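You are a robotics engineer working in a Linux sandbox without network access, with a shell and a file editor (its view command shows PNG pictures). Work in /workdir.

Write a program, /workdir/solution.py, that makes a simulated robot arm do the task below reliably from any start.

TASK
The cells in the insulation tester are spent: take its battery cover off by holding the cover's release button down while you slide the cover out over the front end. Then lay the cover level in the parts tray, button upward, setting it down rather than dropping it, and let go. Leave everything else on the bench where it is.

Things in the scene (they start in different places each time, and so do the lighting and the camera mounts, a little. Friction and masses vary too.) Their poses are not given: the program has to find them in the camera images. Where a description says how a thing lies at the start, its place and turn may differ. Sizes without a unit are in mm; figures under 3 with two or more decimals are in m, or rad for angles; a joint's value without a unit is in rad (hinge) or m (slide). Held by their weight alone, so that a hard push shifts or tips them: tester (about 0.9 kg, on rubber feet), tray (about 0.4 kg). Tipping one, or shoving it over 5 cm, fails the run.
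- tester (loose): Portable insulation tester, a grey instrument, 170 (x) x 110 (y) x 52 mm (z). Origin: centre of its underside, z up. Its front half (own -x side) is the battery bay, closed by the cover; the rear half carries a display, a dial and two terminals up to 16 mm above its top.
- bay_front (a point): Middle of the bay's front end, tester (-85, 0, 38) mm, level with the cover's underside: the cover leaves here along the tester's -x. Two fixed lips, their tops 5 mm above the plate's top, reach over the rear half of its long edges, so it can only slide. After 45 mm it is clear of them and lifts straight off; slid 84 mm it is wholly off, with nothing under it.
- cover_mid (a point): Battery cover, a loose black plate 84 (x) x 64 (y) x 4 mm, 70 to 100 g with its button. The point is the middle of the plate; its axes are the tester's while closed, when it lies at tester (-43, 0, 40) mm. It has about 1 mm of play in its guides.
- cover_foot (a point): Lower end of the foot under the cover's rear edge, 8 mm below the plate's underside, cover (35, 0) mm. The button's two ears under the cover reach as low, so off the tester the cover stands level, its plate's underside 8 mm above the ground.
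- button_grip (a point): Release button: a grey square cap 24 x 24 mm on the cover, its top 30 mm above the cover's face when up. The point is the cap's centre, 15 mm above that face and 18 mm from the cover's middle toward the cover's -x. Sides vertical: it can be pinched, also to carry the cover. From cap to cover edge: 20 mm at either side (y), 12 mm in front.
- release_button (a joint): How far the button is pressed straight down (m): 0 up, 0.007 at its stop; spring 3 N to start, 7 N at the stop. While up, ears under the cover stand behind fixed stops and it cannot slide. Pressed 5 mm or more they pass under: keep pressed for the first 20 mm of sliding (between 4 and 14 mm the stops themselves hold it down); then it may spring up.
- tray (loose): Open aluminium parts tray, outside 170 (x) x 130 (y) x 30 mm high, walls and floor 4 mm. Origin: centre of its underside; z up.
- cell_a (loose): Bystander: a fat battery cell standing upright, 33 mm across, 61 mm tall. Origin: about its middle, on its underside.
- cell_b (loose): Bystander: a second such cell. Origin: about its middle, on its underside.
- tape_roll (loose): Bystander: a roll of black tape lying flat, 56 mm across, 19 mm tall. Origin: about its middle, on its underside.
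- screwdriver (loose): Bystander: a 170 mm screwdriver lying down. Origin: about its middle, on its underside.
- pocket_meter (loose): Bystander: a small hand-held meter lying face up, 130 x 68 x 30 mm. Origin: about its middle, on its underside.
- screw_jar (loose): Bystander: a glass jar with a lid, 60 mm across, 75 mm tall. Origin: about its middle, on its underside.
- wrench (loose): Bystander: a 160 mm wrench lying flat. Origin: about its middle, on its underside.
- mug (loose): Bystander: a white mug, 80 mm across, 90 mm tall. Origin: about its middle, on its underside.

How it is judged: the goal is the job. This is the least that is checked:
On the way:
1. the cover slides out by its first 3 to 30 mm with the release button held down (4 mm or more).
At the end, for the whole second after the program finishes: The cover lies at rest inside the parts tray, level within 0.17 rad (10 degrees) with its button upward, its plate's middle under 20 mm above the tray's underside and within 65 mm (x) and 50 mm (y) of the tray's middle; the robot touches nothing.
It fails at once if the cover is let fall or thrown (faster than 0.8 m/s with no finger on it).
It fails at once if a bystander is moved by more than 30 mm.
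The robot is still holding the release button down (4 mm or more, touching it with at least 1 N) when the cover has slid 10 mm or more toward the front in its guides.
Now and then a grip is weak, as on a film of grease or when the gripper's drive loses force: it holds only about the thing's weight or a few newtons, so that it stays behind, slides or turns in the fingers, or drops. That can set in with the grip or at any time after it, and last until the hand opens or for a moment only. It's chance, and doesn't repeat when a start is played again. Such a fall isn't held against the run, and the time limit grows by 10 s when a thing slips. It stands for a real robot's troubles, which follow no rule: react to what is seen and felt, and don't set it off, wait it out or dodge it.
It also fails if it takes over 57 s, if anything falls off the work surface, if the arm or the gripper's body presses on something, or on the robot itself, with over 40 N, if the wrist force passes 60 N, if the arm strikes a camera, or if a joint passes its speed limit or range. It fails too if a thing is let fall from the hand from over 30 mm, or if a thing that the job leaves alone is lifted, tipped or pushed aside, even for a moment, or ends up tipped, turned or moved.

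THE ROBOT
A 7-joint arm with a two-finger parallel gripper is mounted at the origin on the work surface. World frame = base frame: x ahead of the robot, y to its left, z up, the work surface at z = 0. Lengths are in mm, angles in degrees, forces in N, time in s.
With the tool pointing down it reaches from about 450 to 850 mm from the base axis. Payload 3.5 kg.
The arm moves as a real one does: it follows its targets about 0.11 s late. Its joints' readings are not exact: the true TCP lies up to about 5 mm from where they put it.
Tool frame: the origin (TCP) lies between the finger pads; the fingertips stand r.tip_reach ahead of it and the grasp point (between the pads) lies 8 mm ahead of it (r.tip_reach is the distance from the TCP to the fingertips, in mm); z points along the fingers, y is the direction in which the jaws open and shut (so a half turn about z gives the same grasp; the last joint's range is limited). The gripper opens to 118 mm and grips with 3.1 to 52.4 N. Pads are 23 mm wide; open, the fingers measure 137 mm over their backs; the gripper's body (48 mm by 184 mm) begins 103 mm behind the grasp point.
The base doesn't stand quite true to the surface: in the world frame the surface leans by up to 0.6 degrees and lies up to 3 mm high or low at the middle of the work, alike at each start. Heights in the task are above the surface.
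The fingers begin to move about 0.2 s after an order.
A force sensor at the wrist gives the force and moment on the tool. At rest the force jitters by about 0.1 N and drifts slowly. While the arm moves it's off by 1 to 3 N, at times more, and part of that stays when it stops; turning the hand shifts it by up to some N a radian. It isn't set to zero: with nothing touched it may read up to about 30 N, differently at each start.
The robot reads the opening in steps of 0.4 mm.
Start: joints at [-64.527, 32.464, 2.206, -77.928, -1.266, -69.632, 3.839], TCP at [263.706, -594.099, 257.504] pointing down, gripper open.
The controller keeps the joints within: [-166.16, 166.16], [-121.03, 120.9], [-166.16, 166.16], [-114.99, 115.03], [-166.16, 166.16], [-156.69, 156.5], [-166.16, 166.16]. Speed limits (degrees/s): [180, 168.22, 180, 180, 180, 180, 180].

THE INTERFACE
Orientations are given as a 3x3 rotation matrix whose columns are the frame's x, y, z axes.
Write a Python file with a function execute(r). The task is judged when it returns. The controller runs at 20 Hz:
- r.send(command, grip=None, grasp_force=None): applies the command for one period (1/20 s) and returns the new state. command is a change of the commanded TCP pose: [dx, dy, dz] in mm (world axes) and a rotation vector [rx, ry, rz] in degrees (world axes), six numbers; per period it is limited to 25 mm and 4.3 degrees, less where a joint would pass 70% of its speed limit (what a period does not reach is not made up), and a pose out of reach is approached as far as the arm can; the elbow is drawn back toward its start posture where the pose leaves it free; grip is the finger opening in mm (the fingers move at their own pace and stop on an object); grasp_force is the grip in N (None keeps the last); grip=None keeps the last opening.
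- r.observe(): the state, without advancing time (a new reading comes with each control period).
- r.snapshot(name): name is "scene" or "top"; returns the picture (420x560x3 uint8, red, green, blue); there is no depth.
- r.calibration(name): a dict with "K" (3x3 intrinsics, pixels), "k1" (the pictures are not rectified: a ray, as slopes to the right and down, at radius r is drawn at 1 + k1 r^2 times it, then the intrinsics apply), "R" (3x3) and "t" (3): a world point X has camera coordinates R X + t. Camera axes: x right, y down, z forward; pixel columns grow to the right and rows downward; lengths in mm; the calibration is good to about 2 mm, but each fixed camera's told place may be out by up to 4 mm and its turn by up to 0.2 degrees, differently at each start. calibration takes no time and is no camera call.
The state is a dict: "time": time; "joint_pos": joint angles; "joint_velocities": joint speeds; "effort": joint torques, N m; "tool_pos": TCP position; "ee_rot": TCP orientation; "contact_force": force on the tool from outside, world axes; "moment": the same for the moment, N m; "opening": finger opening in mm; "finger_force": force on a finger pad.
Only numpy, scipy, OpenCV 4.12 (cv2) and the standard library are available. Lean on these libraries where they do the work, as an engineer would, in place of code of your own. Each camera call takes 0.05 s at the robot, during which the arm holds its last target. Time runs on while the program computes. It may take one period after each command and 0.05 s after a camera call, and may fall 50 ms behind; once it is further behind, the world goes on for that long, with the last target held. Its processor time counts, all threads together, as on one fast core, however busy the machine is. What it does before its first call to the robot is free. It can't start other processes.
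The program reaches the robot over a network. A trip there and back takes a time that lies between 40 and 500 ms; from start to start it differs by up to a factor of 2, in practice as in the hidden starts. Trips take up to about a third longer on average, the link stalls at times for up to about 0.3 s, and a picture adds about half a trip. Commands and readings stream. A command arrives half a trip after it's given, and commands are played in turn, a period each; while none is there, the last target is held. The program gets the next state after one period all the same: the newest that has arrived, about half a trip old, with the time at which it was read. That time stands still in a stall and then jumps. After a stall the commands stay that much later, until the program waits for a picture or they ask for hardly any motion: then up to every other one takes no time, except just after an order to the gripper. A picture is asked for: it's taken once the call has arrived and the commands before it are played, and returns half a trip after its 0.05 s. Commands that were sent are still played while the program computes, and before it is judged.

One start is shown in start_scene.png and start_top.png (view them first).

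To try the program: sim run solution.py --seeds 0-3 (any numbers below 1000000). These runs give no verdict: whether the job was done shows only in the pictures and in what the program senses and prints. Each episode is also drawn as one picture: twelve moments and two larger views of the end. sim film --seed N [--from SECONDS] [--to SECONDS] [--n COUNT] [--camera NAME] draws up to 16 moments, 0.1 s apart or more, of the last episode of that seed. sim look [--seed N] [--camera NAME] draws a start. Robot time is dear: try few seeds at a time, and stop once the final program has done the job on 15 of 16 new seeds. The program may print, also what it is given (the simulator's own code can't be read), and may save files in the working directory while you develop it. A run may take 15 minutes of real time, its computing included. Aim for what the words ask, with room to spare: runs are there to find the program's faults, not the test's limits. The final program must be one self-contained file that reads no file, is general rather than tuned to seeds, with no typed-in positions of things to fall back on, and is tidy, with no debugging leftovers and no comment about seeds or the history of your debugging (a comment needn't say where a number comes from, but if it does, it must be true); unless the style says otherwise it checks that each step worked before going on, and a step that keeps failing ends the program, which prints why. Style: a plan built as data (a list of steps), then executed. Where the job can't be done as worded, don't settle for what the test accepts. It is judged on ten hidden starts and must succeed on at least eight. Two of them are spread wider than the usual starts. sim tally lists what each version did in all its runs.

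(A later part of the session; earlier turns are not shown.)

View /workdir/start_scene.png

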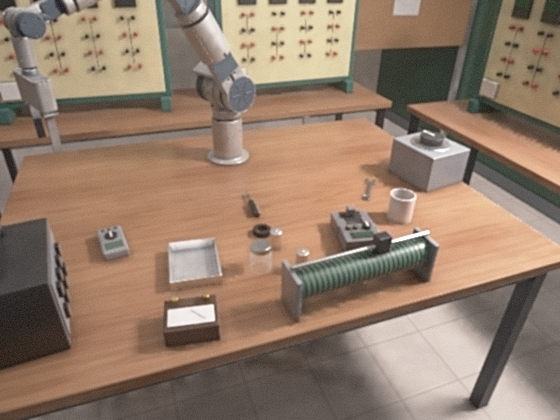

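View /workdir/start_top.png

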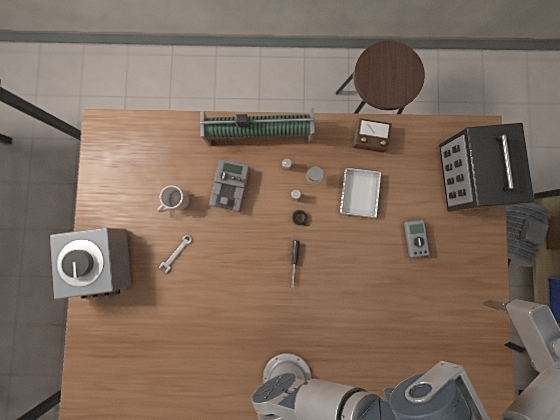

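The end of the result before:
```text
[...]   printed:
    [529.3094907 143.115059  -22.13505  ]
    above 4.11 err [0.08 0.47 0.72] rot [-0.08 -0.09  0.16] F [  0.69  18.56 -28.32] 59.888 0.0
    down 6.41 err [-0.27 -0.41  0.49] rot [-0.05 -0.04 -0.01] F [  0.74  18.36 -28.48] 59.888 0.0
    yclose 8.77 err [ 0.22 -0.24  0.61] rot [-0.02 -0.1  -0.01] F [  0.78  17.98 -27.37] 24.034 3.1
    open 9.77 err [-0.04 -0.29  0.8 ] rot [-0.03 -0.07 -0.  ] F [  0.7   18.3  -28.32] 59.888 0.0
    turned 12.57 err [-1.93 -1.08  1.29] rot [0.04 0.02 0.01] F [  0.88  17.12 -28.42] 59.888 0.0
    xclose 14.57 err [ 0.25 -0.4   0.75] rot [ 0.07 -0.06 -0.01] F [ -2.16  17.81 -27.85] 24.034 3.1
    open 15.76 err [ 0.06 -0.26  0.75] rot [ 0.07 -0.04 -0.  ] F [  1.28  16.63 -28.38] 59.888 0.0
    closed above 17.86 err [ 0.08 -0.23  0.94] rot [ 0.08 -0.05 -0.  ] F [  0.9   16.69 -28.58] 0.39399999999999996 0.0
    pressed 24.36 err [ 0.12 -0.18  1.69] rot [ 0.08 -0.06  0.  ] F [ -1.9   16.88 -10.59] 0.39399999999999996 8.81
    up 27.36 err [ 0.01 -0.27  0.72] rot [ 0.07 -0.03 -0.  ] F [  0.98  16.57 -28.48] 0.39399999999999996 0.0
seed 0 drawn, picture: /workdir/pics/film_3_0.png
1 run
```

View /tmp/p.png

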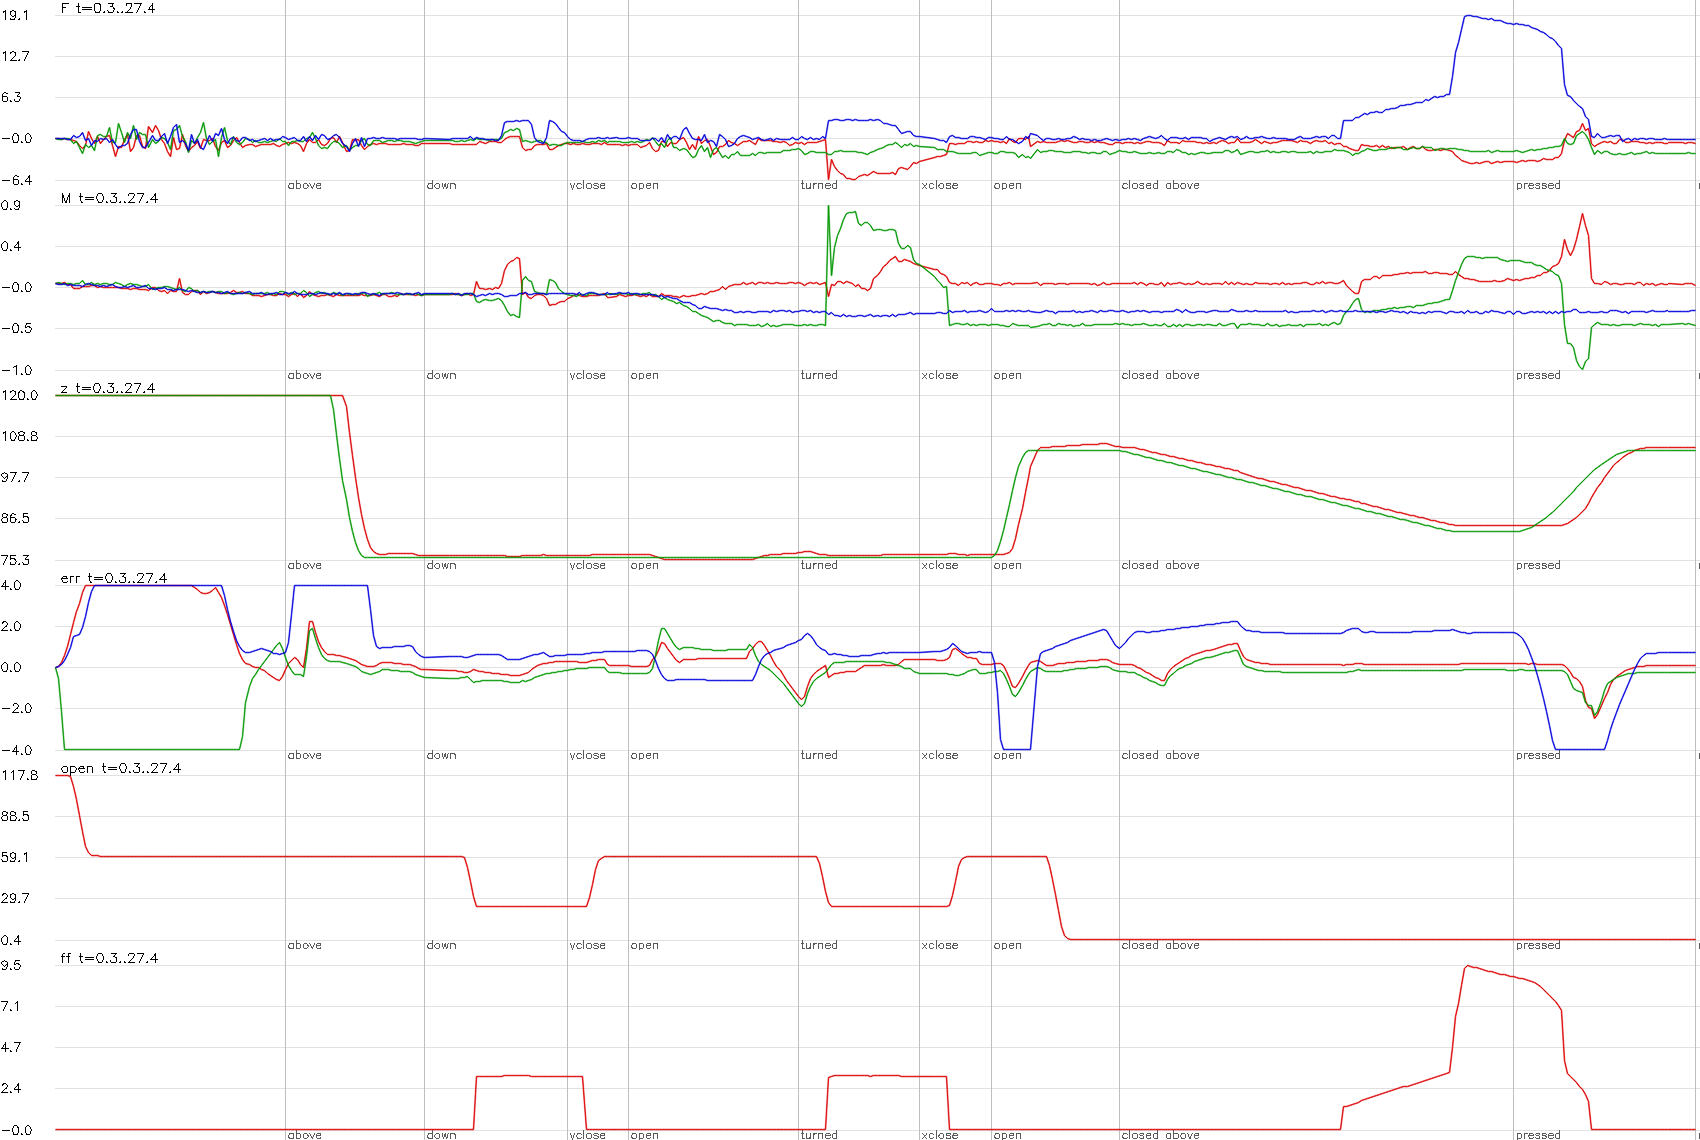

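```bash
cd /workdir; python3 -c "
import pickle,numpy as np,cv2
np.set_printoptions(suppress=True,precision=2,linewidth=170)
log,marks,T,pics=pickle.load(open('data/exp1.pkl','rb'));print(marks)
m=dict((n,i) for i,n in marks)
for a,b in ((m['down']+8,m['down']+20),(m['turned']+3,m['turned']+16),(m['pressed']-66,m['pressed']-54),(m['pressed']-26,m['pressed']-10)):
  for l in log[a:b]: print(round(l['time'],2),l['tool_pos'],l['cmd'],T.T@(l['contact_force']-log[a]['contact_force']),l['opening'],round(l['finger_force'],2))
  print()
o=[cv2.resize(pics[k][140:280,270:410,::-1],None,fx=4,fy=4,interpolation=cv2.INTER_CUBIC) for k in 'ac']+[cv2.resize(pics['b'][70:350,120:400,::-1],None,fx=2,fy=2)]
cv2.imwrite('/tmp/z.png',np.hstack(o))
"; sim tally
```

View /workdir/pics/film_3_0.png

View /tmp/z.png

```text
[(77, 'above'), (123, 'down'), (163, 'yclose'), (183, 'open'), (239, 'turned'), (279, 'xclose'), (299, 'open'), (341, 'closed above'), (471, 'pressed'), (531, 'up')]
7.22 [472.43 165.48  76.59] [472.81 166.1   76.  ] [0. 0. 0.] 31.125999999999998 0.0
7.27 [472.42 165.5   76.61] [472.81 166.1   76.  ] [0.07 0.3  0.17] 24.034 3.1
7.32 [472.39 165.54  76.61] [472.81 166.1   76.  ] [0.53 0.17 0.08] 24.034 3.1
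7.37 [472.36 165.58  76.62] [472.81 166.1   76.  ] [0.39 0.15 0.02] 24.034 3.1
7.42 [472.34 165.59  76.62] [472.81 166.1   76.  ] [ 0.27  0.05 -0.08] 24.034 3.1
7.47 [472.33 165.6   76.63] [472.81 166.1   76.  ] [ 0.43 -0.02 -0.1 ] 24.034 3.1
7.52 [472.31 165.6   76.63] [472.81 166.1   76.  ] [ 0.46  0.07 -0.13] 24.034 3.1
7.57 [472.3  165.61  76.64] [472.81 166.1   76.  ] [ 0.44  0.14 -0.21] 24.034 3.1
7.62 [472.28 165.62  76.64] [472.81 166.1   76.  ] [ 0.36  0.19 -0.25] 24.034 3.1
7.67 [472.26 165.62  76.6 ] [472.81 166.1   76.  ] [0.28 0.31 0.61] 24.034 3.1
7.72 [472.24 165.6   76.48] [472.81 166.1   76.  ] [0.86 1.25 2.62] 24.034 3.11
7.77 [472.21 165.59  76.4 ] [472.81 166.1   76.  ] [1.1  1.33 2.71] 24.034 3.11

12.77 [471.96 165.47  77.55] [472.81 166.1   76.  ] [0. 0. 0.] 59.888 0.0
12.82 [472.25 165.61  77.33] [472.81 166.1   76.  ] [ 0.1   0.   -0.33] 59.888 0.0
12.87 [472.42 165.68  77.12] [472.81 166.1   76.  ] [ 0.09 -0.01 -0.11] 59.888 0.0
12.92 [472.57 165.74  76.96] [472.81 166.1   76.  ] [ 0.18 -0.1  -0.27] 55.160000000000004 0.0
12.97 [472.7  165.79  76.86] [472.81 166.1   76.  ] [ 0.34 -0.09  0.12] 45.70399999999999 0.0
13.02 [472.82 165.84  76.8 ] [472.81 166.1   76.  ] [ 0.46 -0.1  -0.16] 34.672000000000004 0.0
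13.07 [472.36 166.24  76.62] [472.81 166.1   76.  ] [-5.65 -0.46  2.58] 26.792 3.01
13.12 [472.5  166.37  76.63] [472.81 166.1   76.  ] [-2.55 -0.35  2.66] 24.034 3.1
13.17 [472.62 166.43  76.67] [472.81 166.1   76.  ] [-3.73  0.08  2.75] 24.034 3.11
13.22 [472.64 166.41  76.65] [472.81 166.1   76.  ] [-4.27  0.15  2.69] 24.034 3.11
13.27 [472.66 166.41  76.62] [472.81 166.1   76.  ] [-4.71  0.21  2.57] 24.034 3.11
13.32 [472.69 166.41  76.59] [472.81 166.1   76.  ] [-4.91  0.01  2.6 ] 24.034 3.11
13.37 [472.71 166.43  76.57] [472.81 166.1   76.  ] [-5.49  0.14  2.69] 24.034 3.11

21.11 [472.83 165.84  93.67] [472.81 166.1   92.  ] [0. 0. 0.] 0.39399999999999996 0.0
21.16 [472.83 165.83  93.47] [472.81 166.1   91.8 ] [-0.15 -0.09 -0.21] 0.39399999999999996 0.0
21.21 [472.83 165.83  93.27] [472.81 166.1   91.6 ] [-0.21 -0.21 -0.06] 0.39399999999999996 0.0
21.26 [472.83 165.84  93.06] [472.81 166.1   91.4 ] [-0.03 -0.06 -0.07] 0.39399999999999996 0.0
21.31 [472.83 165.84  92.87] [472.81 166.1   91.2 ] [-0.51 -0.08 -0.35] 0.39399999999999996 0.0
21.36 [472.83 165.84  92.67] [472.81 166.1   91.  ] [-0.39  0.02  0.07] 0.39399999999999996 0.0
21.41 [472.84 165.83  92.47] [472.81 166.1   90.8 ] [-0.59  0.3   0.08] 0.39399999999999996 0.0
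21.46 [472.83 165.83  92.26] [472.81 166.1   90.6 ] [-0.47  0.12 -0.25] 0.39399999999999996 0.0
21.51 [472.83 165.83  92.07] [472.81 166.1   90.4 ] [-0.55  0.12 -0.32] 0.39399999999999996 0.0
21.56 [472.83 165.85  91.92] [472.81 166.1   90.2 ] [-0.88  0.12  2.45] 0.39399999999999996 1.34
21.61 [472.84 165.85  91.79] [472.81 166.1   90.  ] [-1.01 -0.    2.44] 0.39399999999999996 1.38
21.66 [472.85 165.85  91.65] [472.81 166.1   89.8 ] [-1.24 -0.17  2.44] 0.39399999999999996 1.42

23.11 [472.9  165.91  85.78] [472.81 166.1   84.  ] [0. 0. 0.] 0.39399999999999996 3.08
23.16 [472.89 165.91  85.58] [472.81 166.1   83.8 ] [-0.14  0.04  0.12] 0.39399999999999996 3.13
23.21 [472.9  165.91  85.4 ] [472.81 166.1   83.6 ] [-0.12  0.1   0.08] 0.39399999999999996 3.18
23.26 [472.9  165.91  85.2 ] [472.81 166.1   83.4 ] [-0.09 -0.05  0.37] 0.39399999999999996 3.24
23.31 [472.9  165.92  85.01] [472.81 166.1   83.2 ] [-0.25  0.1   0.34] 0.39399999999999996 3.29
23.36 [472.9  165.92  84.83] [472.81 166.1   83.  ] [-0.4   0.11  3.15] 0.39399999999999996 4.72
23.41 [472.91 165.92  84.78] [472.81 166.1   83.  ] [-1.03  0.06  6.84] 0.39399999999999996 6.51
23.46 [472.91 165.92  84.74] [472.81 166.1   83.  ] [-1.29 -0.1   8.43] 0.39399999999999996 7.29
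23.51 [472.93 165.92  84.71] [472.81 166.1   83.  ] [-1.76 -0.07 10.37] 0.39399999999999996 8.31
23.56 [472.93 165.92  84.68] [472.81 166.1   83.  ] [-1.93 -0.17 12.36] 0.39399999999999996 9.28
23.61 [472.93 165.92  84.67] [472.81 166.1   83.  ] [-2.12 -0.22 12.66] 0.39399999999999996 9.49
23.66 [472.93 165.92  84.67] [472.81 166.1   83.  ] [-2.15 -0.32 12.57] 0.39399999999999996 9.42
23.71 [472.93 165.93  84.67] [472.81 166.1   83.  ] [-2.17 -0.37 12.41] 0.39399999999999996 9.37
23.76 [472.93 165.92  84.68] [472.81 166.1   83.  ] [-2.03 -0.35 12.37] 0.39399999999999996 9.32
23.81 [472.93 165.92  84.68] [472.81 166.1   83.  ] [-2.15 -0.37 12.31] 0.39399999999999996 9.27
23.86 [472.93 165.92  84.68] [472.81 166.1   83.  ] [-2.09 -0.43 12.15] 0.39399999999999996 9.23

version 1, probe.py: 2 runs, on seeds 0-1; peak wrist force 0 N, highest fall 0 mm, largest shift of a thing to be left alone 0 mm
version 2, exp1.py: 1 runs, on seeds 0; peak wrist force 19 N, highest fall 0 mm, largest shift of a thing to be left alone 0 mm
The program as it stands hasn't run.
```

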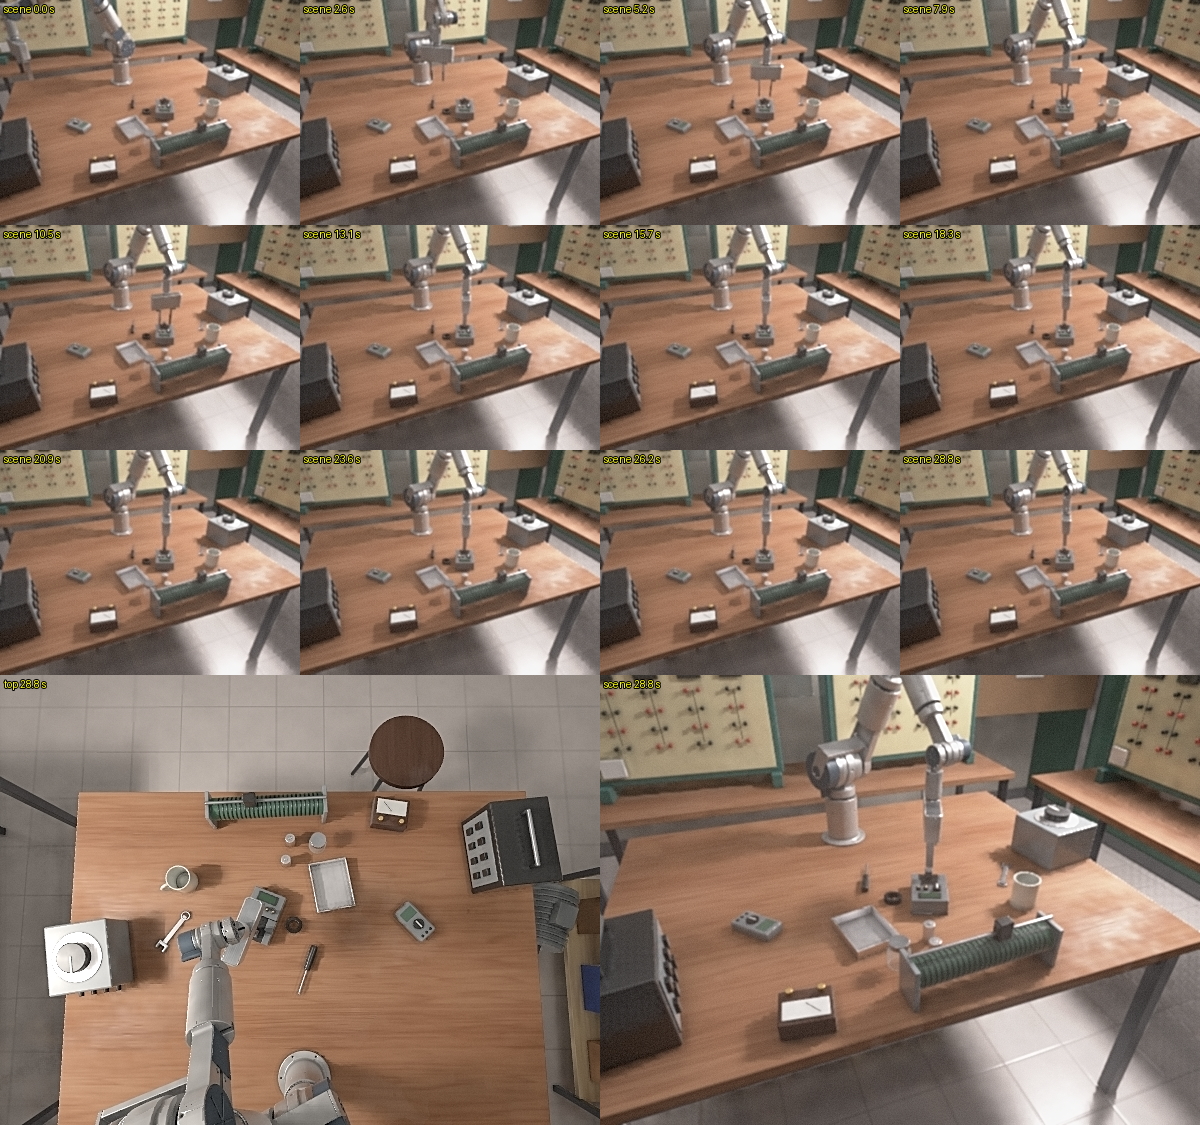

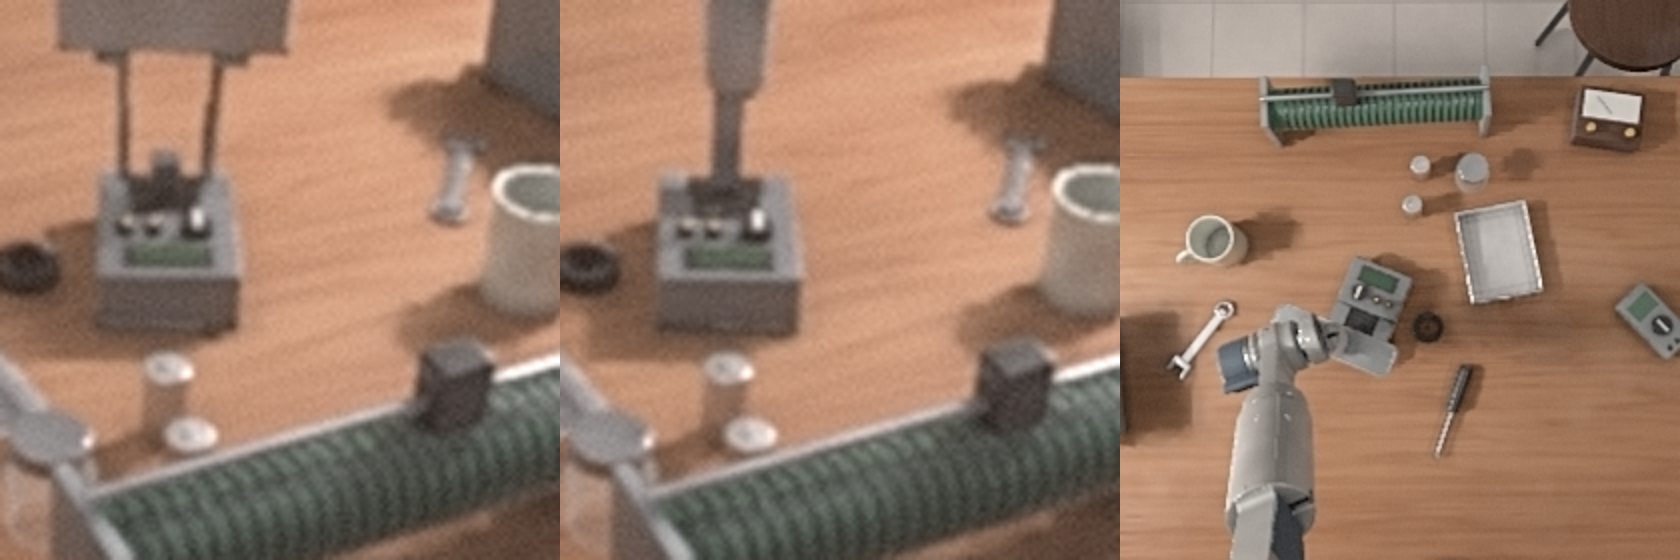

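```bash
cd /workdir; cat > dev/kin.py <<'E'
import pickle,numpy as np
from scipy.optimize import least_squares
from scipy.spatial.transform import Rotation as Ro
np.set_printoptions(suppress=True,precision=2,linewidth=170)
log,marks,T,pics=pickle.load(open('data/exp1.pkl','rb'))
Q=np.array([l['joint_pos'] for l in log[:240:3]]);P=np.array([l['tool_pos'] for l in log[:240:3]]);RR=np.array([l['ee_rot'] for l in log[:240:3]])
print(Q[[0,10,25,40,79]])
import itertools
def frames(q,sg):
    R=np.eye(3);o=[]
    for a,s,ax in zip(q,sg,'zyzyzyz'):
        R=R@Ro.from_euler(ax,a*s,degrees=True).as_matrix();o.append(R)
    return o
best=[]
for sg in itertools.product((1,-1),repeat=7):
    E=[frames(q,sg)[-1].T@R for q,R in zip(Q[::10],RR[::10])]
    best.append((np.std(E,0).sum(),sg))
best.sort();print(best[:3]);sg=best[0][1]
A=[]
for q in Q:
    f=frames(q,sg);A.append(np.c_[[0,0,1],f[1][:,2],f[2][:,0],f[3][:,2],f[3][:,0],f[5][:,2],f[5][:,0]])
A=np.vstack(A);x=np.linalg.lstsq(A,P.ravel(),rcond=None)[0];print(x,np.abs(A@x-P.ravel()).max())
for z in (50,76,110,200):
  for q4 in (-115,-110):
    a=np.radians(-q4);w=np.array([x[2],x[1]])+np.array([[np.cos(a),np.sin(a)],[-np.sin(a),np.cos(a)]])@[x[4],x[3]]
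    print(z,q4,np.sqrt(w@w-(z+x[5]-x[0])**2))
E
python3 dev/kin.py
```

```text
[[ -64.53   32.51    2.21  -77.96   -1.26  -69.63    3.84]
 [ -38.84   13.93    2.94 -110.76   -0.89  -55.22   13.58]
 [  25.54   21.96   -3.08 -105.57    1.35  -52.46   43.81]
 [  26.12   32.8    -4.23 -111.73    3.84  -35.57   41.58]
 [  21.02   31.26    2.7  -113.75   -2.37  -35.05  -42.6 ]]
[(np.float64(9.889136850867935e-16), (1, 1, 1, -1, 1, -1, 1)), (np.float64(0.011336785377220701), (1, -1, 1, 1, 1, 1, 1)), (np.float64(0.3123549884232686), (1, 1, 1, -1, -1, -1, 1))]
[963.45 492.78 -28.24 398.17  12.39 983.36 -37.71] 34.01480316157118
50 -115 447.7002869802087
50 -110 480.4673129158942
76 -115 442.8594278240321
76 -110 475.9598351028032
110 -115 434.10472735204667
110 -110 467.8249738180437
200 -115 396.18678086256864
200 -110 432.8709474528216
```

```bash
cd /workdir; cat >> dev/kin.py <<'E'
print('full')
Q=np.array([l['joint_pos'] for l in log]);P=np.array([l['tool_pos'] for l in log])
A=np.vstack([np.hstack([np.eye(3)[:,2:]]+frames(q,sg)) for q in Q])
x,_,rk,sv=np.linalg.lstsq(A,P.ravel(),rcond=1e-9);print(x[0],x[1:].reshape(-1,3),rk,np.abs(A@x-P.ravel()).max())
print(Q[::20])
E
python3 dev/kin.py | sed -n '/full/,$p'
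```

```text
full
141.4950000000031 [[  0.    41.34 141.49]
 [ -0.    41.34 257.17]
 [  0.   -34.57 257.18]
 [  0.   -34.58 197.27]
 [ -0.   -22.95 197.28]
 [  0.   -22.95 160.35]
 [ -0.    -0.   160.35]] 15 9.094947017729282e-13
[[ -64.53   32.51    2.21  -77.96   -1.26  -69.63    3.84]
 [ -55.38   23.33    1.81  -94.67   -0.9   -61.98    5.33]
 [   1.46   13.63  -12.56 -114.56    3.7   -51.73   24.15]
 [  24.65   21.37   -3.24 -106.39    1.45  -52.19   43.44]
 [  25.64   22.     -3.36 -105.55    1.39  -52.46   43.7 ]
 [  25.88   31.25   -3.88 -111.16    3.19  -37.72   42.17]
 [  26.12   32.8    -4.23 -111.73    3.84  -35.57   41.58]
 [  26.27   32.83   -4.43 -111.72    4.03  -35.56   41.4 ]
 [  26.36   32.9    -4.58 -111.61    4.17  -35.57   41.27]
 [  26.44   32.9    -4.68 -111.58    4.26  -35.63   41.18]
 [  22.56   32.09    0.8  -112.65   -0.81  -35.54   17.04]
 [  19.41   31.37    5.   -113.75   -4.44  -35.35  -39.37]
 [  21.29   31.26    2.33 -113.7    -2.03  -35.05  -42.92]
 [  22.8    31.85    0.31 -112.93   -0.15  -35.06  -44.68]
 [  23.93   32.18   -1.31 -112.46    1.26  -35.3   -46.06]
 [  24.61   32.36   -2.22 -112.21    2.14  -35.39  -46.88]
 [  25.28   29.73   -3.13 -110.89    2.53  -39.36  -47.25]
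 [  25.66   29.86   -3.65 -110.76    2.95  -39.39  -47.64]
 [  25.92   30.25   -4.02 -110.73    3.3   -39.08  -47.98]
 [  26.11   30.69   -4.29 -110.79    3.6   -38.5   -48.26]
 [  26.24   31.11   -4.47 -110.99    3.84  -37.99  -48.48]
 [  26.33   31.52   -4.6  -111.09    4.04  -37.47  -48.66]
 [  26.39   31.92   -4.69 -111.22    4.21  -36.95  -48.82]
 [  26.44   32.14   -4.77 -111.27    4.34  -36.68  -48.94]
 [  26.48   32.14   -4.81 -111.27    4.37  -36.67  -48.97]
 [  26.61   30.89   -5.   -110.83    4.37  -38.58  -48.84]
 [  26.68   30.2    -5.07 -110.4     4.09  -39.52  -48.72]]
```

```bash
cd /workdir; cat > dev/part_vision.py <<'E'
"""Take the battery cover off the insulation tester and lay it in the parts tray.

The overhead camera finds the tester and the tray; touch then finds the button exactly.
The hand pinches the button by its sides, presses it, slides the cover out, lifts it and
carries it low to the tray.  PLAN and RECOVERIES at the end of the file list the steps.
Units are mm, degrees, N and s.
"""
from collections import deque, namedtuple
from itertools import product

import cv2
import numpy as np
from scipy.optimize import least_squares
from scipy.spatial.transform import Rotation

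PERIOD = 0.05
UP = np.array([0.0, 0.0, 1.0])


class StepFailed(Exception):
    """A step's check showed that it did not work."""


def require(condition, reason):
    if not condition:
        raise StepFailed(reason)


def turn(axes, angles):
    return Rotation.from_euler(axes, angles, degrees=True).as_matrix()


class Pose(namedtuple("Pose", "pos rot")):
    def at(self, *local):
        """World position of a point given in this frame."""
        return self.pos + self.rot @ local

    def local(self, point):
        return (point - self.pos) @ self.rot

    @property
    def yaw(self):
        return np.degrees(np.arctan2(self.rot[1, 0], self.rot[0, 0]))

    @property
    def tilt(self):
        return np.degrees(np.arccos(np.clip(self.rot[2, 2], -1, 1)))


def upright(x, y, z, yaw):
    return Pose(np.array([x, y, z], float), turn("z", yaw))


# ------------------------------------------------------------------ the things
# A model is a list of boxes (x0, x1, y0, y1, z0, z1, material), drawn in this order.
GREY, BLACK, GREEN, CAP, KNOB, METAL, RIM = range(1, 8)
TESTER = [(-85, 0, -55, 55, 0, 42, GREY), (-85, 0, -33, 33, 42, 42, BLACK),
          (-43, -2, -55, -26, 42, 47, GREY), (-43, -2, 26, 55, 42, 47, GREY),
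          (1, 85, -55, 55, 0, 52, GREY), (45, 75, -35, 35, 52, 53, GREEN),
          (13, 39, 9, 35, 60, 60, KNOB), (20, 32, -40, -6, 60, 60, KNOB),
          (-73, -49, -12, 12, 42, 72, CAP)]
TRAY = [(-85, 85, -65, 65, 0, 30, RIM), (-81, 81, -61, 61, 30, 30, METAL)]
COVER = [(-42, 42, -32, 32, -2, 2, BLACK), (-30, -6, -12, 12, 2, 32, CAP)]
# (brightness, redness) of each material, the wooden bench being (1, 1).
LOOK = {GREY: (0.95, 0.1), BLACK: (0.5, 0.15), GREEN: (0.55, -0.4), CAP: (1.0, 0.1),
        KNOB: (0.75, 0.15), METAL: (1.3, 0.1), RIM: (1.4, 0.15)}

COVER_SEAT = (-43, 0, 40)     # the closed cover's middle, in the tester's frame
CAP_TOP = (-18, 0, 32)        # in the cover's frame
CAP_WIDTH = 24
BUTTON_TRAVEL = 7
COVER_STAND = 10              # the cover's middle above whatever it stands on
TRAY_FLOOR = 4

# ------------------------------------------------------------------ vision
CELL = 6.0                    # grid of the plan view, which spans the arm's workspace
GRID_X, GRID_Y = np.arange(200, 960, CELL), np.arange(-600, 600, CELL)
SUBPIXELS = 4
BOX_FACES = [([0, 1, 3, 2], (-1, 0, 0)), ([4, 5, 7, 6], (1, 0, 0)), ([0, 1, 5, 4], (0, -1, 0)),
             ([2, 3, 7, 6], (0, 1, 0)), ([0, 2, 6, 4], (0, 0, -1)), ([1, 3, 7, 5], (0, 0, 1))]


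class View:
    """A picture with its camera's calibration."""

    def __init__(self, image, calibration):
        self.image = image.astype(np.float32)
        self.cal = calibration
        self.eye = -calibration["R"].T @ calibration["t"]

    def project(self, points):
        p = points @ self.cal["R"].T + self.cal["t"]
        slope = p[..., :2] / p[..., 2:]
        slope = slope * (1 + self.cal["k1"] * (slope ** 2).sum(-1, keepdims=True))
        return slope * np.diag(self.cal["K"])[:2] + self.cal["K"][:2, 2]

    def plan(self, height):
        """(brightness, redness) relative to the bench, on the grid at the given height."""
        points = np.stack(np.broadcast_arrays(GRID_X[:, None], GRID_Y, height), -1)
        pixels = self.project(points).astype(np.float32)
        rgb = cv2.remap(cv2.GaussianBlur(self.image, (0, 0), 0.6), pixels, None,
                        cv2.INTER_LINEAR, borderMode=cv2.BORDER_REPLICATE)
        bright = rgb.mean(-1)
        red = (rgb[..., 0] - rgb[..., 1]) / (bright + 10)
        return np.dstack([bright / np.median(bright), red / np.median(red)])

    def patch(self, corner, size):
        centre = tuple(corner + (size - 1) / 2)
        return cv2.GaussianBlur(cv2.getRectSubPix(self.image, (size, size), centre), (0, 0), 0.6)

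    def render(self, model, pose, corner, size):
        """Share of each pixel of a patch taken by the background and by each shade of the model."""
        labels = np.zeros((size * SUBPIXELS,) * 2, np.uint8)
        for box in model:
            points = np.array(list(product(box[0:2], box[2:4], box[4:6]))) @ pose.rot.T + pose.pos
            pixels = (self.project(points) - corner + 0.5) * SUBPIXELS - 0.5
            pixels = np.round(pixels * 16).astype(np.int32)
            for ids, normal in BOX_FACES:
                if pose.rot @ normal @ (self.eye - points[ids[0]]) > 0:
                    cv2.fillConvexPoly(labels, pixels[ids], 2 * box[6] + (normal[2] == 0), shift=4)
        shades = [0] + sorted({2 * box[6] + side for box in model for side in (0, 1)})
        shares = [cv2.resize((labels == shade).astype(np.float32), (size, size),
                             interpolation=cv2.INTER_AREA) for shade in shades]
        return cv2.GaussianBlur(np.dstack(shares), (0, 0), 0.7)


def match_costs(plan, model, yaw, weights):
    """Mean squared mismatch of the model, with a margin of bench, at each cell of a plan view."""
    low = np.array(model)[:, [0, 2]].min(0) - 10
    high = np.array(model)[:, [1, 3]].max(0) + 10
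    half = int(np.hypot(*high) / CELL) + 1
    axis = np.arange(-half, half + 1) * CELL
    local = np.stack(np.meshgrid(axis, axis, indexing="ij"), -1) @ turn("z", yaw)[:2, :2]
    look = np.ones(local.shape, np.float32)
    for x0, x1, y0, y1, _, _, material in model:
        look[((local >= (x0, y0)) & (local <= (x1, y1))).all(-1)] = LOOK[material]
    mask = ((local >= low) & (local <= high)).all(-1).astype(np.float32)
    look, plan = look * np.float32(weights), plan * np.float32(weights)
    cost = cv2.filter2D((plan ** 2).sum(-1), -1, mask) + (mask * (look ** 2).sum(-1)).sum()
    for channel in (0, 1):
        cost -= 2 * cv2.filter2D(plan[..., channel], -1, mask * look[..., channel])
    return cost / mask.sum()


def search(view, model, height, yaws, weights):
    """The best coarse match of a model: (cost, x, y, yaw)."""
    plan = view.plan(height)
    costs = np.array([match_costs(plan, model, yaw, weights) for yaw in yaws])
    k, i, j = np.unravel_index(costs.argmin(), costs.shape)
    return costs[k, i, j], GRID_X[i], GRID_Y[j], yaws[k]


def minimise(residual, start, steps):
    """Robust least squares; rendered pictures need coarse finite-difference steps."""
    def jacobian(q):
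        return np.stack([(residual(start + q + e) - residual(start + q - e)) / (2 * e.sum())
                         for e in np.diag(steps)], 1)
    fit = least_squares(lambda q: residual(start + q), np.zeros(len(start)), jacobian,
                        loss="soft_l1", f_scale=8, x_scale=3 * np.array(steps), max_nfev=5)
    return start + fit.x


def refine(view, model, x, y, yaw, size=80):
    """Fit the rendered model, its colours left free, to the picture of a thing on the bench."""
    corner = np.round(view.project(np.array([x, y, 25.0])) - size / 2)
    patch = view.patch(corner, size)
    q = np.array([x, y, yaw], float)

    def render(q):
        return view.render(model, upright(q[0], q[1], 0, q[2]), corner, size)

    for _ in range(2):
        body = (render(q)[..., 0] < 0.5).astype(np.uint8)
        near = cv2.dilate(body, np.ones((5, 5))) > 0
        outside = (cv2.dilate(body, np.ones((3, 3))) == 0).astype(np.float32)
        bench = (cv2.GaussianBlur(patch * outside[..., None], (0, 0), 1.5)
                 / (cv2.GaussianBlur(outside, (0, 0), 1.5)[..., None] + 1e-6))

        def residual(q):
            shares = render(q)[near]
            seen = patch[near] - shares[:, :1] * bench[near]
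            colours = np.linalg.lstsq(shares[:, 1:], seen, rcond=1e-3)[0]
            return (seen - shares[:, 1:] @ colours).ravel()

        q = minimise(residual, q, [0.8, 0.8, 0.8])
    return upright(q[0], q[1], 0, q[2])


def find_tester(view):
    cost, x, y, yaw = search(view, TESTER, 47, range(-180, 180, 10), (1.2, 1.0))
    require(cost < 0.3, "the tester is not to be seen")
    return refine(view, TESTER, x, y, yaw)


def find_tray(view):
    cost, x, y, yaw = search(view, TRAY, 28, range(-90, 90, 10), (0.6, 1.0))
    require(cost < 0.25, "the tray is not to be seen")
    return refine(view, TRAY, x, y, yaw)


E
cat > dev/part_arm.py <<'E'
# ------------------------------------------------------------------ the arm
TOOL_DOWN = np.diag([1.0, -1.0, -1.0])
PAD_HALF_WIDTH = 11.5
WRIST_TO_TCP = 321
WRIST_RADII = (515, 870)      # near the bench, the elbow is clear of its limits between these
TRAVEL_SPEED, TURN_SPEED = 380, 45      # mean speeds of free moves


def ease(duration):
    """Progress from 0 to 1, one value a period, starting and ending at rest."""
    count = max(2, round(duration / PERIOD))
    return (1 - np.cos(np.pi * np.arange(1, count + 1) / count)) / 2


def wrist_radius(tcp, rot):
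    return np.linalg.norm((tcp - WRIST_TO_TCP * rot[:, 2])[..., :2], axis=-1)


class Arm:
    """Keeps track of the commanded pose and the latest readings."""

    def __init__(self, robot):
        self.robot = robot
        self.state = robot.observe()
        self.target = Pose(self.state["tool_pos"], self.state["ee_rot"])
        self.fresh = True
        self.forces = deque([self.state["contact_force"]], maxlen=4)
        self.bias = self.forces[0]

    @property
    def pos(self):
        return self.state["tool_pos"]

    @property
    def force(self):
        return self.state["contact_force"] - self.bias

    @property
    def opening(self):
        return self.state["opening"]

    @property
    def pad_force(self):
        return self.state["finger_force"]

    def look(self, camera):
        return View(self.robot.snapshot(camera), self.robot.calibration(camera))

    def tare(self):
        self.bias = np.mean(self.forces, axis=0)

    def send(self, pose=None, **gripper):
        pose = pose or self.target
        spin = Rotation.from_matrix(pose.rot @ self.target.rot.T).as_rotvec(degrees=True)
        state = self.robot.send(np.r_[pose.pos - self.target.pos, spin], **gripper)
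        self.fresh = state["time"] > self.state["time"]
        self.state, self.target = state, pose
        self.forces.append(state["contact_force"])

    def nudge(self, shift):
        """One period of a move by feel; stands still for as long as the link is stalled."""
        self.send(Pose(self.target.pos + shift, self.target.rot))
        while not self.fresh:
            self.send()

    def wait(self, duration, until=lambda: False):
        """Hold still for a time or until a condition is met; tells whether it was."""
        end = self.state["time"] + duration
        while self.state["time"] < end and not until():
            self.send()
        return until()

    def set_opening(self, opening):
        self.send(grip=opening)
        require(self.wait(2.0, lambda: abs(self.opening - opening) < 2), "the fingers are stuck")

    def follow(self, points, rot=None, watch=lambda: None):
        """Pass through one point a period while turning to rot; watch may raise to stop."""
        start = self.target.rot
        spin = Rotation.from_matrix((start if rot is None else rot) @ start.T).as_rotvec()
        for point, u in zip(points, ease(len(points) * PERIOD)):
            self.send(Pose(point, Rotation.from_rotvec(u * spin).as_matrix() @ start))
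            watch()

    def move(self, pos, duration, rot=None, watch=lambda: None):
        start = self.target.pos
        self.follow(start + ease(duration)[:, None] * (pos - start), rot, watch)

    def turn_time(self, rot):
        return np.degrees(Rotation.from_matrix(rot @ self.target.rot.T).magnitude()) / TURN_SPEED

    def swing(self, pose):
        """A free move on an arc about the base, which keeps the arm within its reach."""
        start, end = (np.array([np.hypot(p[0], p[1]), np.arctan2(p[1], p[0]), p[2]])
                      for p in (self.target.pos, pose.pos))
        length = np.linalg.norm((end - start) * (1, max(start[0], end[0]), 1))
        duration = max(0.6, length / TRAVEL_SPEED, self.turn_time(pose.rot))
        radius, angle, z = (start + ease(duration)[:, None] * (end - start)).T
        self.follow(np.c_[radius * np.cos(angle), radius * np.sin(angle), z], pose.rot)

    def arrived(self):
        spin = Rotation.from_matrix(self.state["ee_rot"] @ self.target.rot.T).magnitude()
        return np.linalg.norm(self.pos - self.target.pos) < 3 and np.degrees(spin) < 0.5

    def settle(self):
        """Wait for the arm to arrive, and make up for what the controller's limits cut off."""
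        goal = self.target
        if not self.wait(1.2, self.arrived):
            self.target = Pose(self.pos, self.state["ee_rot"])
            self.swing(goal)
            require(self.wait(1.2, self.arrived), "the arm cannot reach its target")


E
cat > dev/part_plan.py <<'E'
# ------------------------------------------------------------------ the route
CARRY_HEIGHT = 64             # of the cover's middle: its feet pass well above the tray's walls
HIGH_CARRY_HEIGHT = 125       # above every bystander
COVER_RADIUS = 53
CARRY_SPEED = 220


def clearance(mask):
    return cv2.distanceTransform((~mask).astype(np.uint8), cv2.DIST_L2, 5) * CELL


def footprint(pose, x0, x1, half_width):
    local = pose.local(np.stack(np.broadcast_arrays(GRID_X[:, None], GRID_Y, 0.0), -1))
    return (local[..., 0] > x0) & (local[..., 0] < x1) & (abs(local[..., 1]) < half_width)


def obstacle_maps(view, tester, tray):
    """Distances to anything on the bench, and to what may be too tall to carry the cover over."""
    plan = view.plan(55)
    known = footprint(tester, -97, 97, 67) | footprint(tray, -100, 100, 80)
    things = (plan[..., 1] < 0.55) & ~known
    bright = (things & (plan[..., 0] > 0.75)).astype(np.uint8)
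    tall = cv2.morphologyEx(bright, cv2.MORPH_OPEN, np.ones((3, 3))) > 0
    return (clearance(things | footprint(tester, -85, 85, 55)),
            clearance(tall | footprint(tester, 0, 85, 55)))


def bezier(control, u):
    u = u[:, None]
    return np.hstack([(1 - u) ** 3, 3 * u * (1 - u) ** 2, 3 * u ** 2 * (1 - u), u ** 3]) @ control


def plan_route(maps, start, goal, wrist_offset):
    """A curve for the cover's middle that stays over bare bench as far as it can.

    Returns its control points, its length and whether it keeps clear of the tall things.
    """
    shifts = np.array(list(product(np.linspace(-240, 160, 9), (-80, 0, 80))))
    control = np.array([(start, start + (goal - start) / 4 + a, goal - (goal - start) / 4 + b, goal)
                        for a, b in product(shifts, shifts)])
    points = bezier(control, np.linspace(0, 1, 41))
    steps = np.linalg.norm(np.diff(points, axis=1), axis=-1)
    points = points[:, 1:]
    i, j = (np.clip(np.round((points[..., k] - grid[0]) / CELL).astype(int), 0, len(grid) - 1)
            for k, grid in enumerate((GRID_X, GRID_Y)))
    any_gap, tall_gap = (distance[i, j] - COVER_RADIUS for distance in maps)
    radius = np.linalg.norm(points + wrist_offset, axis=-1)
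    beyond_reach = abs(radius - np.clip(radius, *WRIST_RADII))
    penalty = (np.clip(10 - any_gap, 0, None) / 10 + np.clip(25 - tall_gap, 0, None)
               + 5 * beyond_reach)
    best = (steps * (1 + penalty)).sum(1).argmin()
    return control[best], steps[best].sum(), tall_gap[best].min() > 8


# ------------------------------------------------------------------ the steps
GRIP_DEPTH = 19               # of the fingers' lowest edge below the button's top
OPEN = 60
FEEL_GRIP, FIRM_GRIP, LIGHT_GRIP = 3.1, 25, 10
PRESS_FORCE = 12
PRESSED_SLIDE, FREE_SLIDE = 32, 53


class Job:
    """What is known about the scene, and the actions that the plan's steps name."""

    def __init__(self, robot):
        self.arm = Arm(robot)
        self.tester = self.tray = self.maps = None
        self.first_views = []
        self.cover = None         # where the cover lay when it was last seen
        self.slid = 0.0           # how far it is out of its seat
        self.lean = 0.0           # of the hand about the jaws' axis
        self.offset = np.zeros(3)  # where things are felt, less where they are seen
        self.grip = None          # the TCP's pose in the held cover's frame
        self.stop_height = None   # of the TCP with the button at its stop

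    # -- geometry

    def hand_at(self, cover, along, depth):
        """TCP pose with the fingertips `along` from the cap's axis and `depth` below its top."""
        rot = cover.rot @ turn("y", self.lean) @ TOOL_DOWN
        edge = PAD_HALF_WIDTH * np.sin(np.radians(abs(self.lean)))
        tip = cover.at(*np.add(CAP_TOP, (along, 0, edge - depth))) + self.offset
        return Pose(tip - self.arm.robot.tip_reach * rot[:, 2], rot)

    def hand_for(self, cover):
        """TCP pose that brings the held cover to the given pose."""
        return Pose(cover.at(*self.grip.pos) + self.offset, cover.rot @ self.grip.rot)

    def held_cover(self):
        rot = self.arm.target.rot @ self.grip.rot.T
        return Pose(self.arm.target.pos - self.offset - rot @ self.grip.pos, rot)

    def in_guides(self, slid):
        return Pose(self.tester.at(*np.subtract(COVER_SEAT, (slid, 0, 0))), self.tester.rot)

    def choose_lean(self, *covers):
        """The smallest lean that keeps the wrist within reach at each of the cover's poses."""
        for self.lean in (10, 14, 18, 22, 26, 30, 0, -10, -20, -30):
            radii = [wrist_radius(*self.hand_at(cover, 0, GRIP_DEPTH)) for cover in covers]
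            if WRIST_RADII[0] < min(radii) and max(radii) < WRIST_RADII[1]:
                return
        raise StepFailed("the cover is out of reach")

    def check_held(self):
        require(abs(self.arm.opening - CAP_WIDTH) < 3, "the button slipped out of the fingers")

    # -- actions

    def survey(self):
        self.first_views = [self.arm.look("top"), self.arm.look("scene")]
        top = self.first_views[0]
        self.tester, self.tray = find_tester(top), find_tray(top)
        self.maps = obstacle_maps(top, self.tester, self.tray)
        self.cover = self.in_guides(0)
        self.choose_lean(self.cover, self.in_guides(FREE_SLIDE + 10))

    def approach(self, along, height, opening):
        goal = self.hand_at(self.cover, along, -height)
        self.arm.send(grip=opening, grasp_force=FEEL_GRIP)
        self.arm.swing(Pose(goal.pos + 70 * self.cover.rot[:, 2], goal.rot))
        self.arm.settle()
        self.arm.move(goal.pos, 0.7)
        self.arm.settle()

    def feel_height(self, along, speed):
        """Touch the sprung button with the closed fingertips."""
        arm = self.arm
        expected = self.hand_at(self.cover, along, 0).pos[2]
        while arm.pad_force < 0.4:
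            require(arm.pos[2] > expected - 12, "the button is not where it was seen")
            arm.nudge(-speed * PERIOD * UP)
        self.offset[2] += arm.pos[2] + speed * PERIOD / 2 - expected
        arm.move(self.hand_at(self.cover, along, -5).pos, 0.3)

    def straddle(self):
        arm = self.arm
        arm.set_opening(OPEN)
        goal = self.hand_at(self.cover, 0, GRIP_DEPTH)
        arm.move(goal.pos, 0.8, watch=lambda: require(arm.pad_force < 2, "a finger is blocked"))
        arm.settle()

    def centre(self, start, rate):
        """Close slowly until a finger touches the cap, then move the hand to the cap's middle."""
        arm = self.arm
        arm.tare()
        order = start
        while arm.pad_force < 0.8:
            require(arm.opening > CAP_WIDTH - 4, "the button is not between the fingers")
            arm.send(grip=max(order, 0), grasp_force=FEEL_GRIP)
            order -= rate * PERIOD * arm.fresh
        jaws = self.cover.rot[:, 1]
        gap = arm.opening - CAP_WIDTH
        goal = arm.pos + np.sign(arm.force @ jaws) * max(gap, 0) / 2 * jaws
        shift = ((goal - arm.target.pos) @ jaws) * jaws
        arm.send(grip=arm.opening)
        arm.move(arm.target.pos + shift, 0.3)
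        self.offset += shift

    def pinch(self):
        arm = self.arm
        arm.send(grip=0, grasp_force=FEEL_GRIP)
        arm.wait(1.2, lambda: arm.opening < CAP_WIDTH + 1)
        arm.send(grasp_force=FIRM_GRIP)
        arm.wait(0.8, lambda: arm.pad_force > 0.8 * FIRM_GRIP)
        self.check_held()
        self.grip = Pose(self.cover.local(arm.target.pos - self.offset),
                         self.cover.rot.T @ arm.target.rot)

    def yield_sideways(self):
        """A small move that relieves the guides of sideways force."""
        side = self.tester.rot[:, 1]
        return np.clip(0.01 * (self.arm.force @ side), -0.1, 0.1) * side

    def press(self, speed):
        arm = self.arm
        lowest = self.hand_for(self.cover).pos[2] - BUTTON_TRAVEL - 3
        while arm.force[2] < 9:
            require(arm.pos[2] > lowest, "the fingers slid down the button")
            arm.nudge(self.yield_sideways() - speed * PERIOD * UP)
        self.stop_height = arm.pos[2]

    def slide_pressed(self, distance, speed):
        arm, out = self.arm, -self.tester.rot[:, 0]
        step = 0.0
        while self.slid < distance:
            step = min(step + 0.04, speed * PERIOD)
            relief = np.clip(0.008 * (arm.force[2] - PRESS_FORCE), -0.1, 0.1)
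            arm.nudge(step * out + self.yield_sideways() + relief * UP)
            self.slid += step
            self.check_held()
            require(arm.force[2] > 3.5 and arm.pos[2] > self.stop_height - 2.5,
                    "the button came up in the fingers")
            require(-arm.force @ out < 10 + arm.force[2] / 2, "the cover jams")

    def slide_clear(self, distance, speed):
        """Slide on until clear of the lips, letting the button rise most of its way."""
        arm, out = self.arm, -self.tester.rot[:, 0]
        height = self.stop_height + BUTTON_TRAVEL - 2
        while self.slid < distance:
            rise = np.clip(height - arm.target.pos[2], 0, 0.6)
            arm.nudge(speed * PERIOD * out + self.yield_sideways() + rise * UP)
            self.slid += speed * PERIOD
            self.check_held()
            require(-arm.force @ out < 15, "the cover jams")
        arm.settle()

    def lift(self):
        arm = self.arm

        def watch():
            self.check_held()
            require(arm.force[2] > -6, "the cover is caught")

        arm.move(arm.target.pos + 7 * UP, 0.7, watch=watch)
        cover = self.held_cover()
        hand = self.hand_for(upright(*cover.pos[:2], max(cover.pos[2], CARRY_HEIGHT), cover.yaw))
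        arm.move(hand.pos, max(0.6, arm.turn_time(hand.rot)), hand.rot, watch)

    def carry(self):
        arm, cover = self.arm, self.held_cover()
        yaw = cover.yaw + (self.tray.yaw - cover.yaw + 90) % 180 - 90
        goal = self.hand_for(upright(*self.tray.pos[:2], cover.pos[2], yaw))
        wrists = [hand.pos - WRIST_TO_TCP * hand.rot[:, 2] - middle
                  for hand, middle in ((arm.target, cover.pos), (goal, self.tray.pos))]
        control, length, clear = plan_route(self.maps, cover.pos[:2], self.tray.pos[:2],
                                            np.linspace(*wrists, 40)[:, :2])
        height = cover.pos[2] if clear else HIGH_CARRY_HEIGHT
        if not clear:
            arm.move(arm.target.pos + (height - cover.pos[2]) * UP, 0.6, watch=self.check_held)
        u = ease(max(1.0, length / CARRY_SPEED, arm.turn_time(goal.rot)))
        points = [self.hand_for(upright(x, y, height, cover.yaw + w * (yaw - cover.yaw))).pos
                  for (x, y), w in zip(bezier(control, u), u)]
        arm.follow(points, goal.rot, self.check_held)
        arm.settle()

    def set_down(self, speed):
        """Lower until the tray bears the cover; a light grip lets a tilted cover turn level."""
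        arm = self.arm
        floor = arm.target.pos[2] - self.held_cover().pos[2] + TRAY_FLOOR + COVER_STAND
        arm.send(grasp_force=LIGHT_GRIP)
        arm.wait(0.2)
        arm.tare()
        while arm.force[2] < 6:
            self.check_held()
            gap = arm.target.pos[2] - floor
            require(gap > -10, "the tray's floor was not felt")
            arm.nudge(-(np.clip(3 * (gap - 4), speed, 45) if arm.force[2] < 3 else speed) * PERIOD * UP)
        print("floor", arm.pos[2] - floor)
        require(arm.pos[2] < floor + 20, "the cover met something above the tray's floor")

    def let_go(self):
        arm = self.arm
        arm.set_opening(46)
        arm.move(arm.target.pos + 100 * UP, 0.9)

    def park(self):
        """Draw the arm back and up, out of the cameras' way."""
        angle = np.arctan2(self.arm.target.pos[1], self.arm.target.pos[0])
        spot = upright(340 * np.cos(angle), 340 * np.sin(angle), 380, np.degrees(angle))
        self.arm.swing(Pose(spot.pos, spot.rot @ TOOL_DOWN))
        self.arm.settle()

    def inspect(self):
        self.arm.look("top"), self.arm.look("scene")


Step = namedtuple("Step", "name action settings")
PLAN = [
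    Step("survey", Job.survey, {}),
    Step("approach", Job.approach, dict(along=-7, height=10, opening=0)),
    Step("feel height", Job.feel_height, dict(along=-7, speed=10)),
    Step("straddle", Job.straddle, {}),
    Step("centre", Job.centre, dict(start=46, rate=10)),
    Step("pinch", Job.pinch, {}),
    Step("press", Job.press, dict(speed=4)),
    Step("slide pressed", Job.slide_pressed, dict(distance=PRESSED_SLIDE, speed=18)),
    Step("slide clear", Job.slide_clear, dict(distance=FREE_SLIDE, speed=20)),
    Step("lift", Job.lift, {}),
    Step("carry", Job.carry, {}),
    Step("set down", Job.set_down, dict(speed=5)),
    Step("let go", Job.let_go, {}),
    Step("park", Job.park, {}),
    Step("inspect", Job.inspect, {}),
]


def execute(r):
    cv2.setNumThreads(1)
    job = Job(r)
    for step in PLAN:
        try:
            step.action(job, **step.settings)
        except StepFailed as failure:
            print(step.name, "failed:", failure)
            job.let_go(); job.park(); job.inspect()
            return
E
cat > dev/wrap.py <<'E'


# ---- development wrapper
import pickle, os, time
_execute = execute
class _R:
    def __init__(s, r):
        s.r=r; s.tip_reach=r.tip_reach; s.log=[]; s.marks=[]; s.pics=[]; s.cmd=r.observe()['tool_pos'].copy(); s.job=None; s.hook=None
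    def observe(s): return s.r.observe()
    def calibration(s,n): return s.r.calibration(n)
    def snapshot(s,n):
        im=s.r.snapshot(n); s.pics.append((n,im,s.r.calibration(n),len(s.log))); return im
    def send(s,c,**k):
        if s.hook: k=s.hook(s,k)
        st=s.r.send(c,**k); s.cmd=s.cmd+c[:3]; s.log.append(dict(st,cmd=s.cmd.copy())); return st
def execute(r):
    R=_R(r); out=[]
    def wrap(step):
        def act(job,**k):
            R.job=job; R.marks.append((len(R.log),step.name)); n=len(R.log)
            try: return step.action(job,**k)
            finally: out.append(f"{step.name}@{job.arm.state['time']:.1f}")
        return step._replace(action=act)
    PLAN[:]=[wrap(s) for s in PLAN]
    for l in globals().get('RECOVERIES',{}).values(): l[:]=[wrap(s) for s in l]
    R.hook=globals().get('HOOK')
    try: _execute(R)
    finally:
        j=R.job; print(' '.join(out))
        name=f"data/r_{int(time.time())%100000}_{int(j.tester.pos[0])}_{int(j.tester.pos[1])}.pkl"
        print('offset',(j.offset@j.tester.rot).round(1),'lean',j.lean,'yaw',round(j.tester.yaw,1),'j4',round(min(l['joint_pos'][3] for l in R.log),1),name)
        pickle.dump((R.log,R.marks,j.tester.rot,R.pics),open(name,'wb'))
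E
cat > dev/build.sh <<'E'
cd /workdir; cat dev/part_vision.py dev/part_cover.py dev/part_arm.py dev/part_plan.py > solution.py; cat solution.py dev/wrap.py $1 > devrun.py
E
touch dev/part_cover.py; sh dev/build.sh; sim run devrun.py --seeds 0-1
```

```text
seed 0: ran (34.24 s, 1.12 s of it while the program computed)
  peaks (forces smoothed over 0.04 s; joint_speed as a share of its limit): {'wrist_N': 42.22, 'joint_speed': 0.38}
  printed:
    floor -2.3971493474307906
    survey@0.0 approach@6.8 feel height@8.2 straddle@9.8 centre@12.8 pinch@13.2 press@15.4 slide pressed@17.8 slide clear@19.1 lift@20.4 carry@23.0 set down@28.2 let go@29.6 park@32.5 inspect@32.5
    offset [-0.  -0.3  1. ] lean 14 yaw -22.2 j4 -108.7 data/r_19367_528_143.pkl
seed 1: ran (27.34 s, 0.75 s of it while the program computed)
  peaks (forces smoothed over 0.04 s; joint_speed as a share of its limit): {'wrist_N': 35.99, 'joint_speed': 0.42}
  printed:
    floor 3.358813932657057
    survey@0.0 approach@3.9 feel height@5.6 straddle@7.0 centre@9.3 pinch@9.7 press@11.9 slide pressed@14.2 slide clear@15.3 lift@16.6 carry@19.1 set down@21.6 let go@22.9 park@25.7 inspect@25.7
    offset [ 0.  -4.  -1.3] lean 18 yaw 20.8 j4 -109.1 data/r_19360_528_-125.pkl
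seed 0 drawn, picture: /workdir/pics/film_5_0.png
seed 1 drawn, picture: /workdir/pics/film_5_1.png
2 run
```

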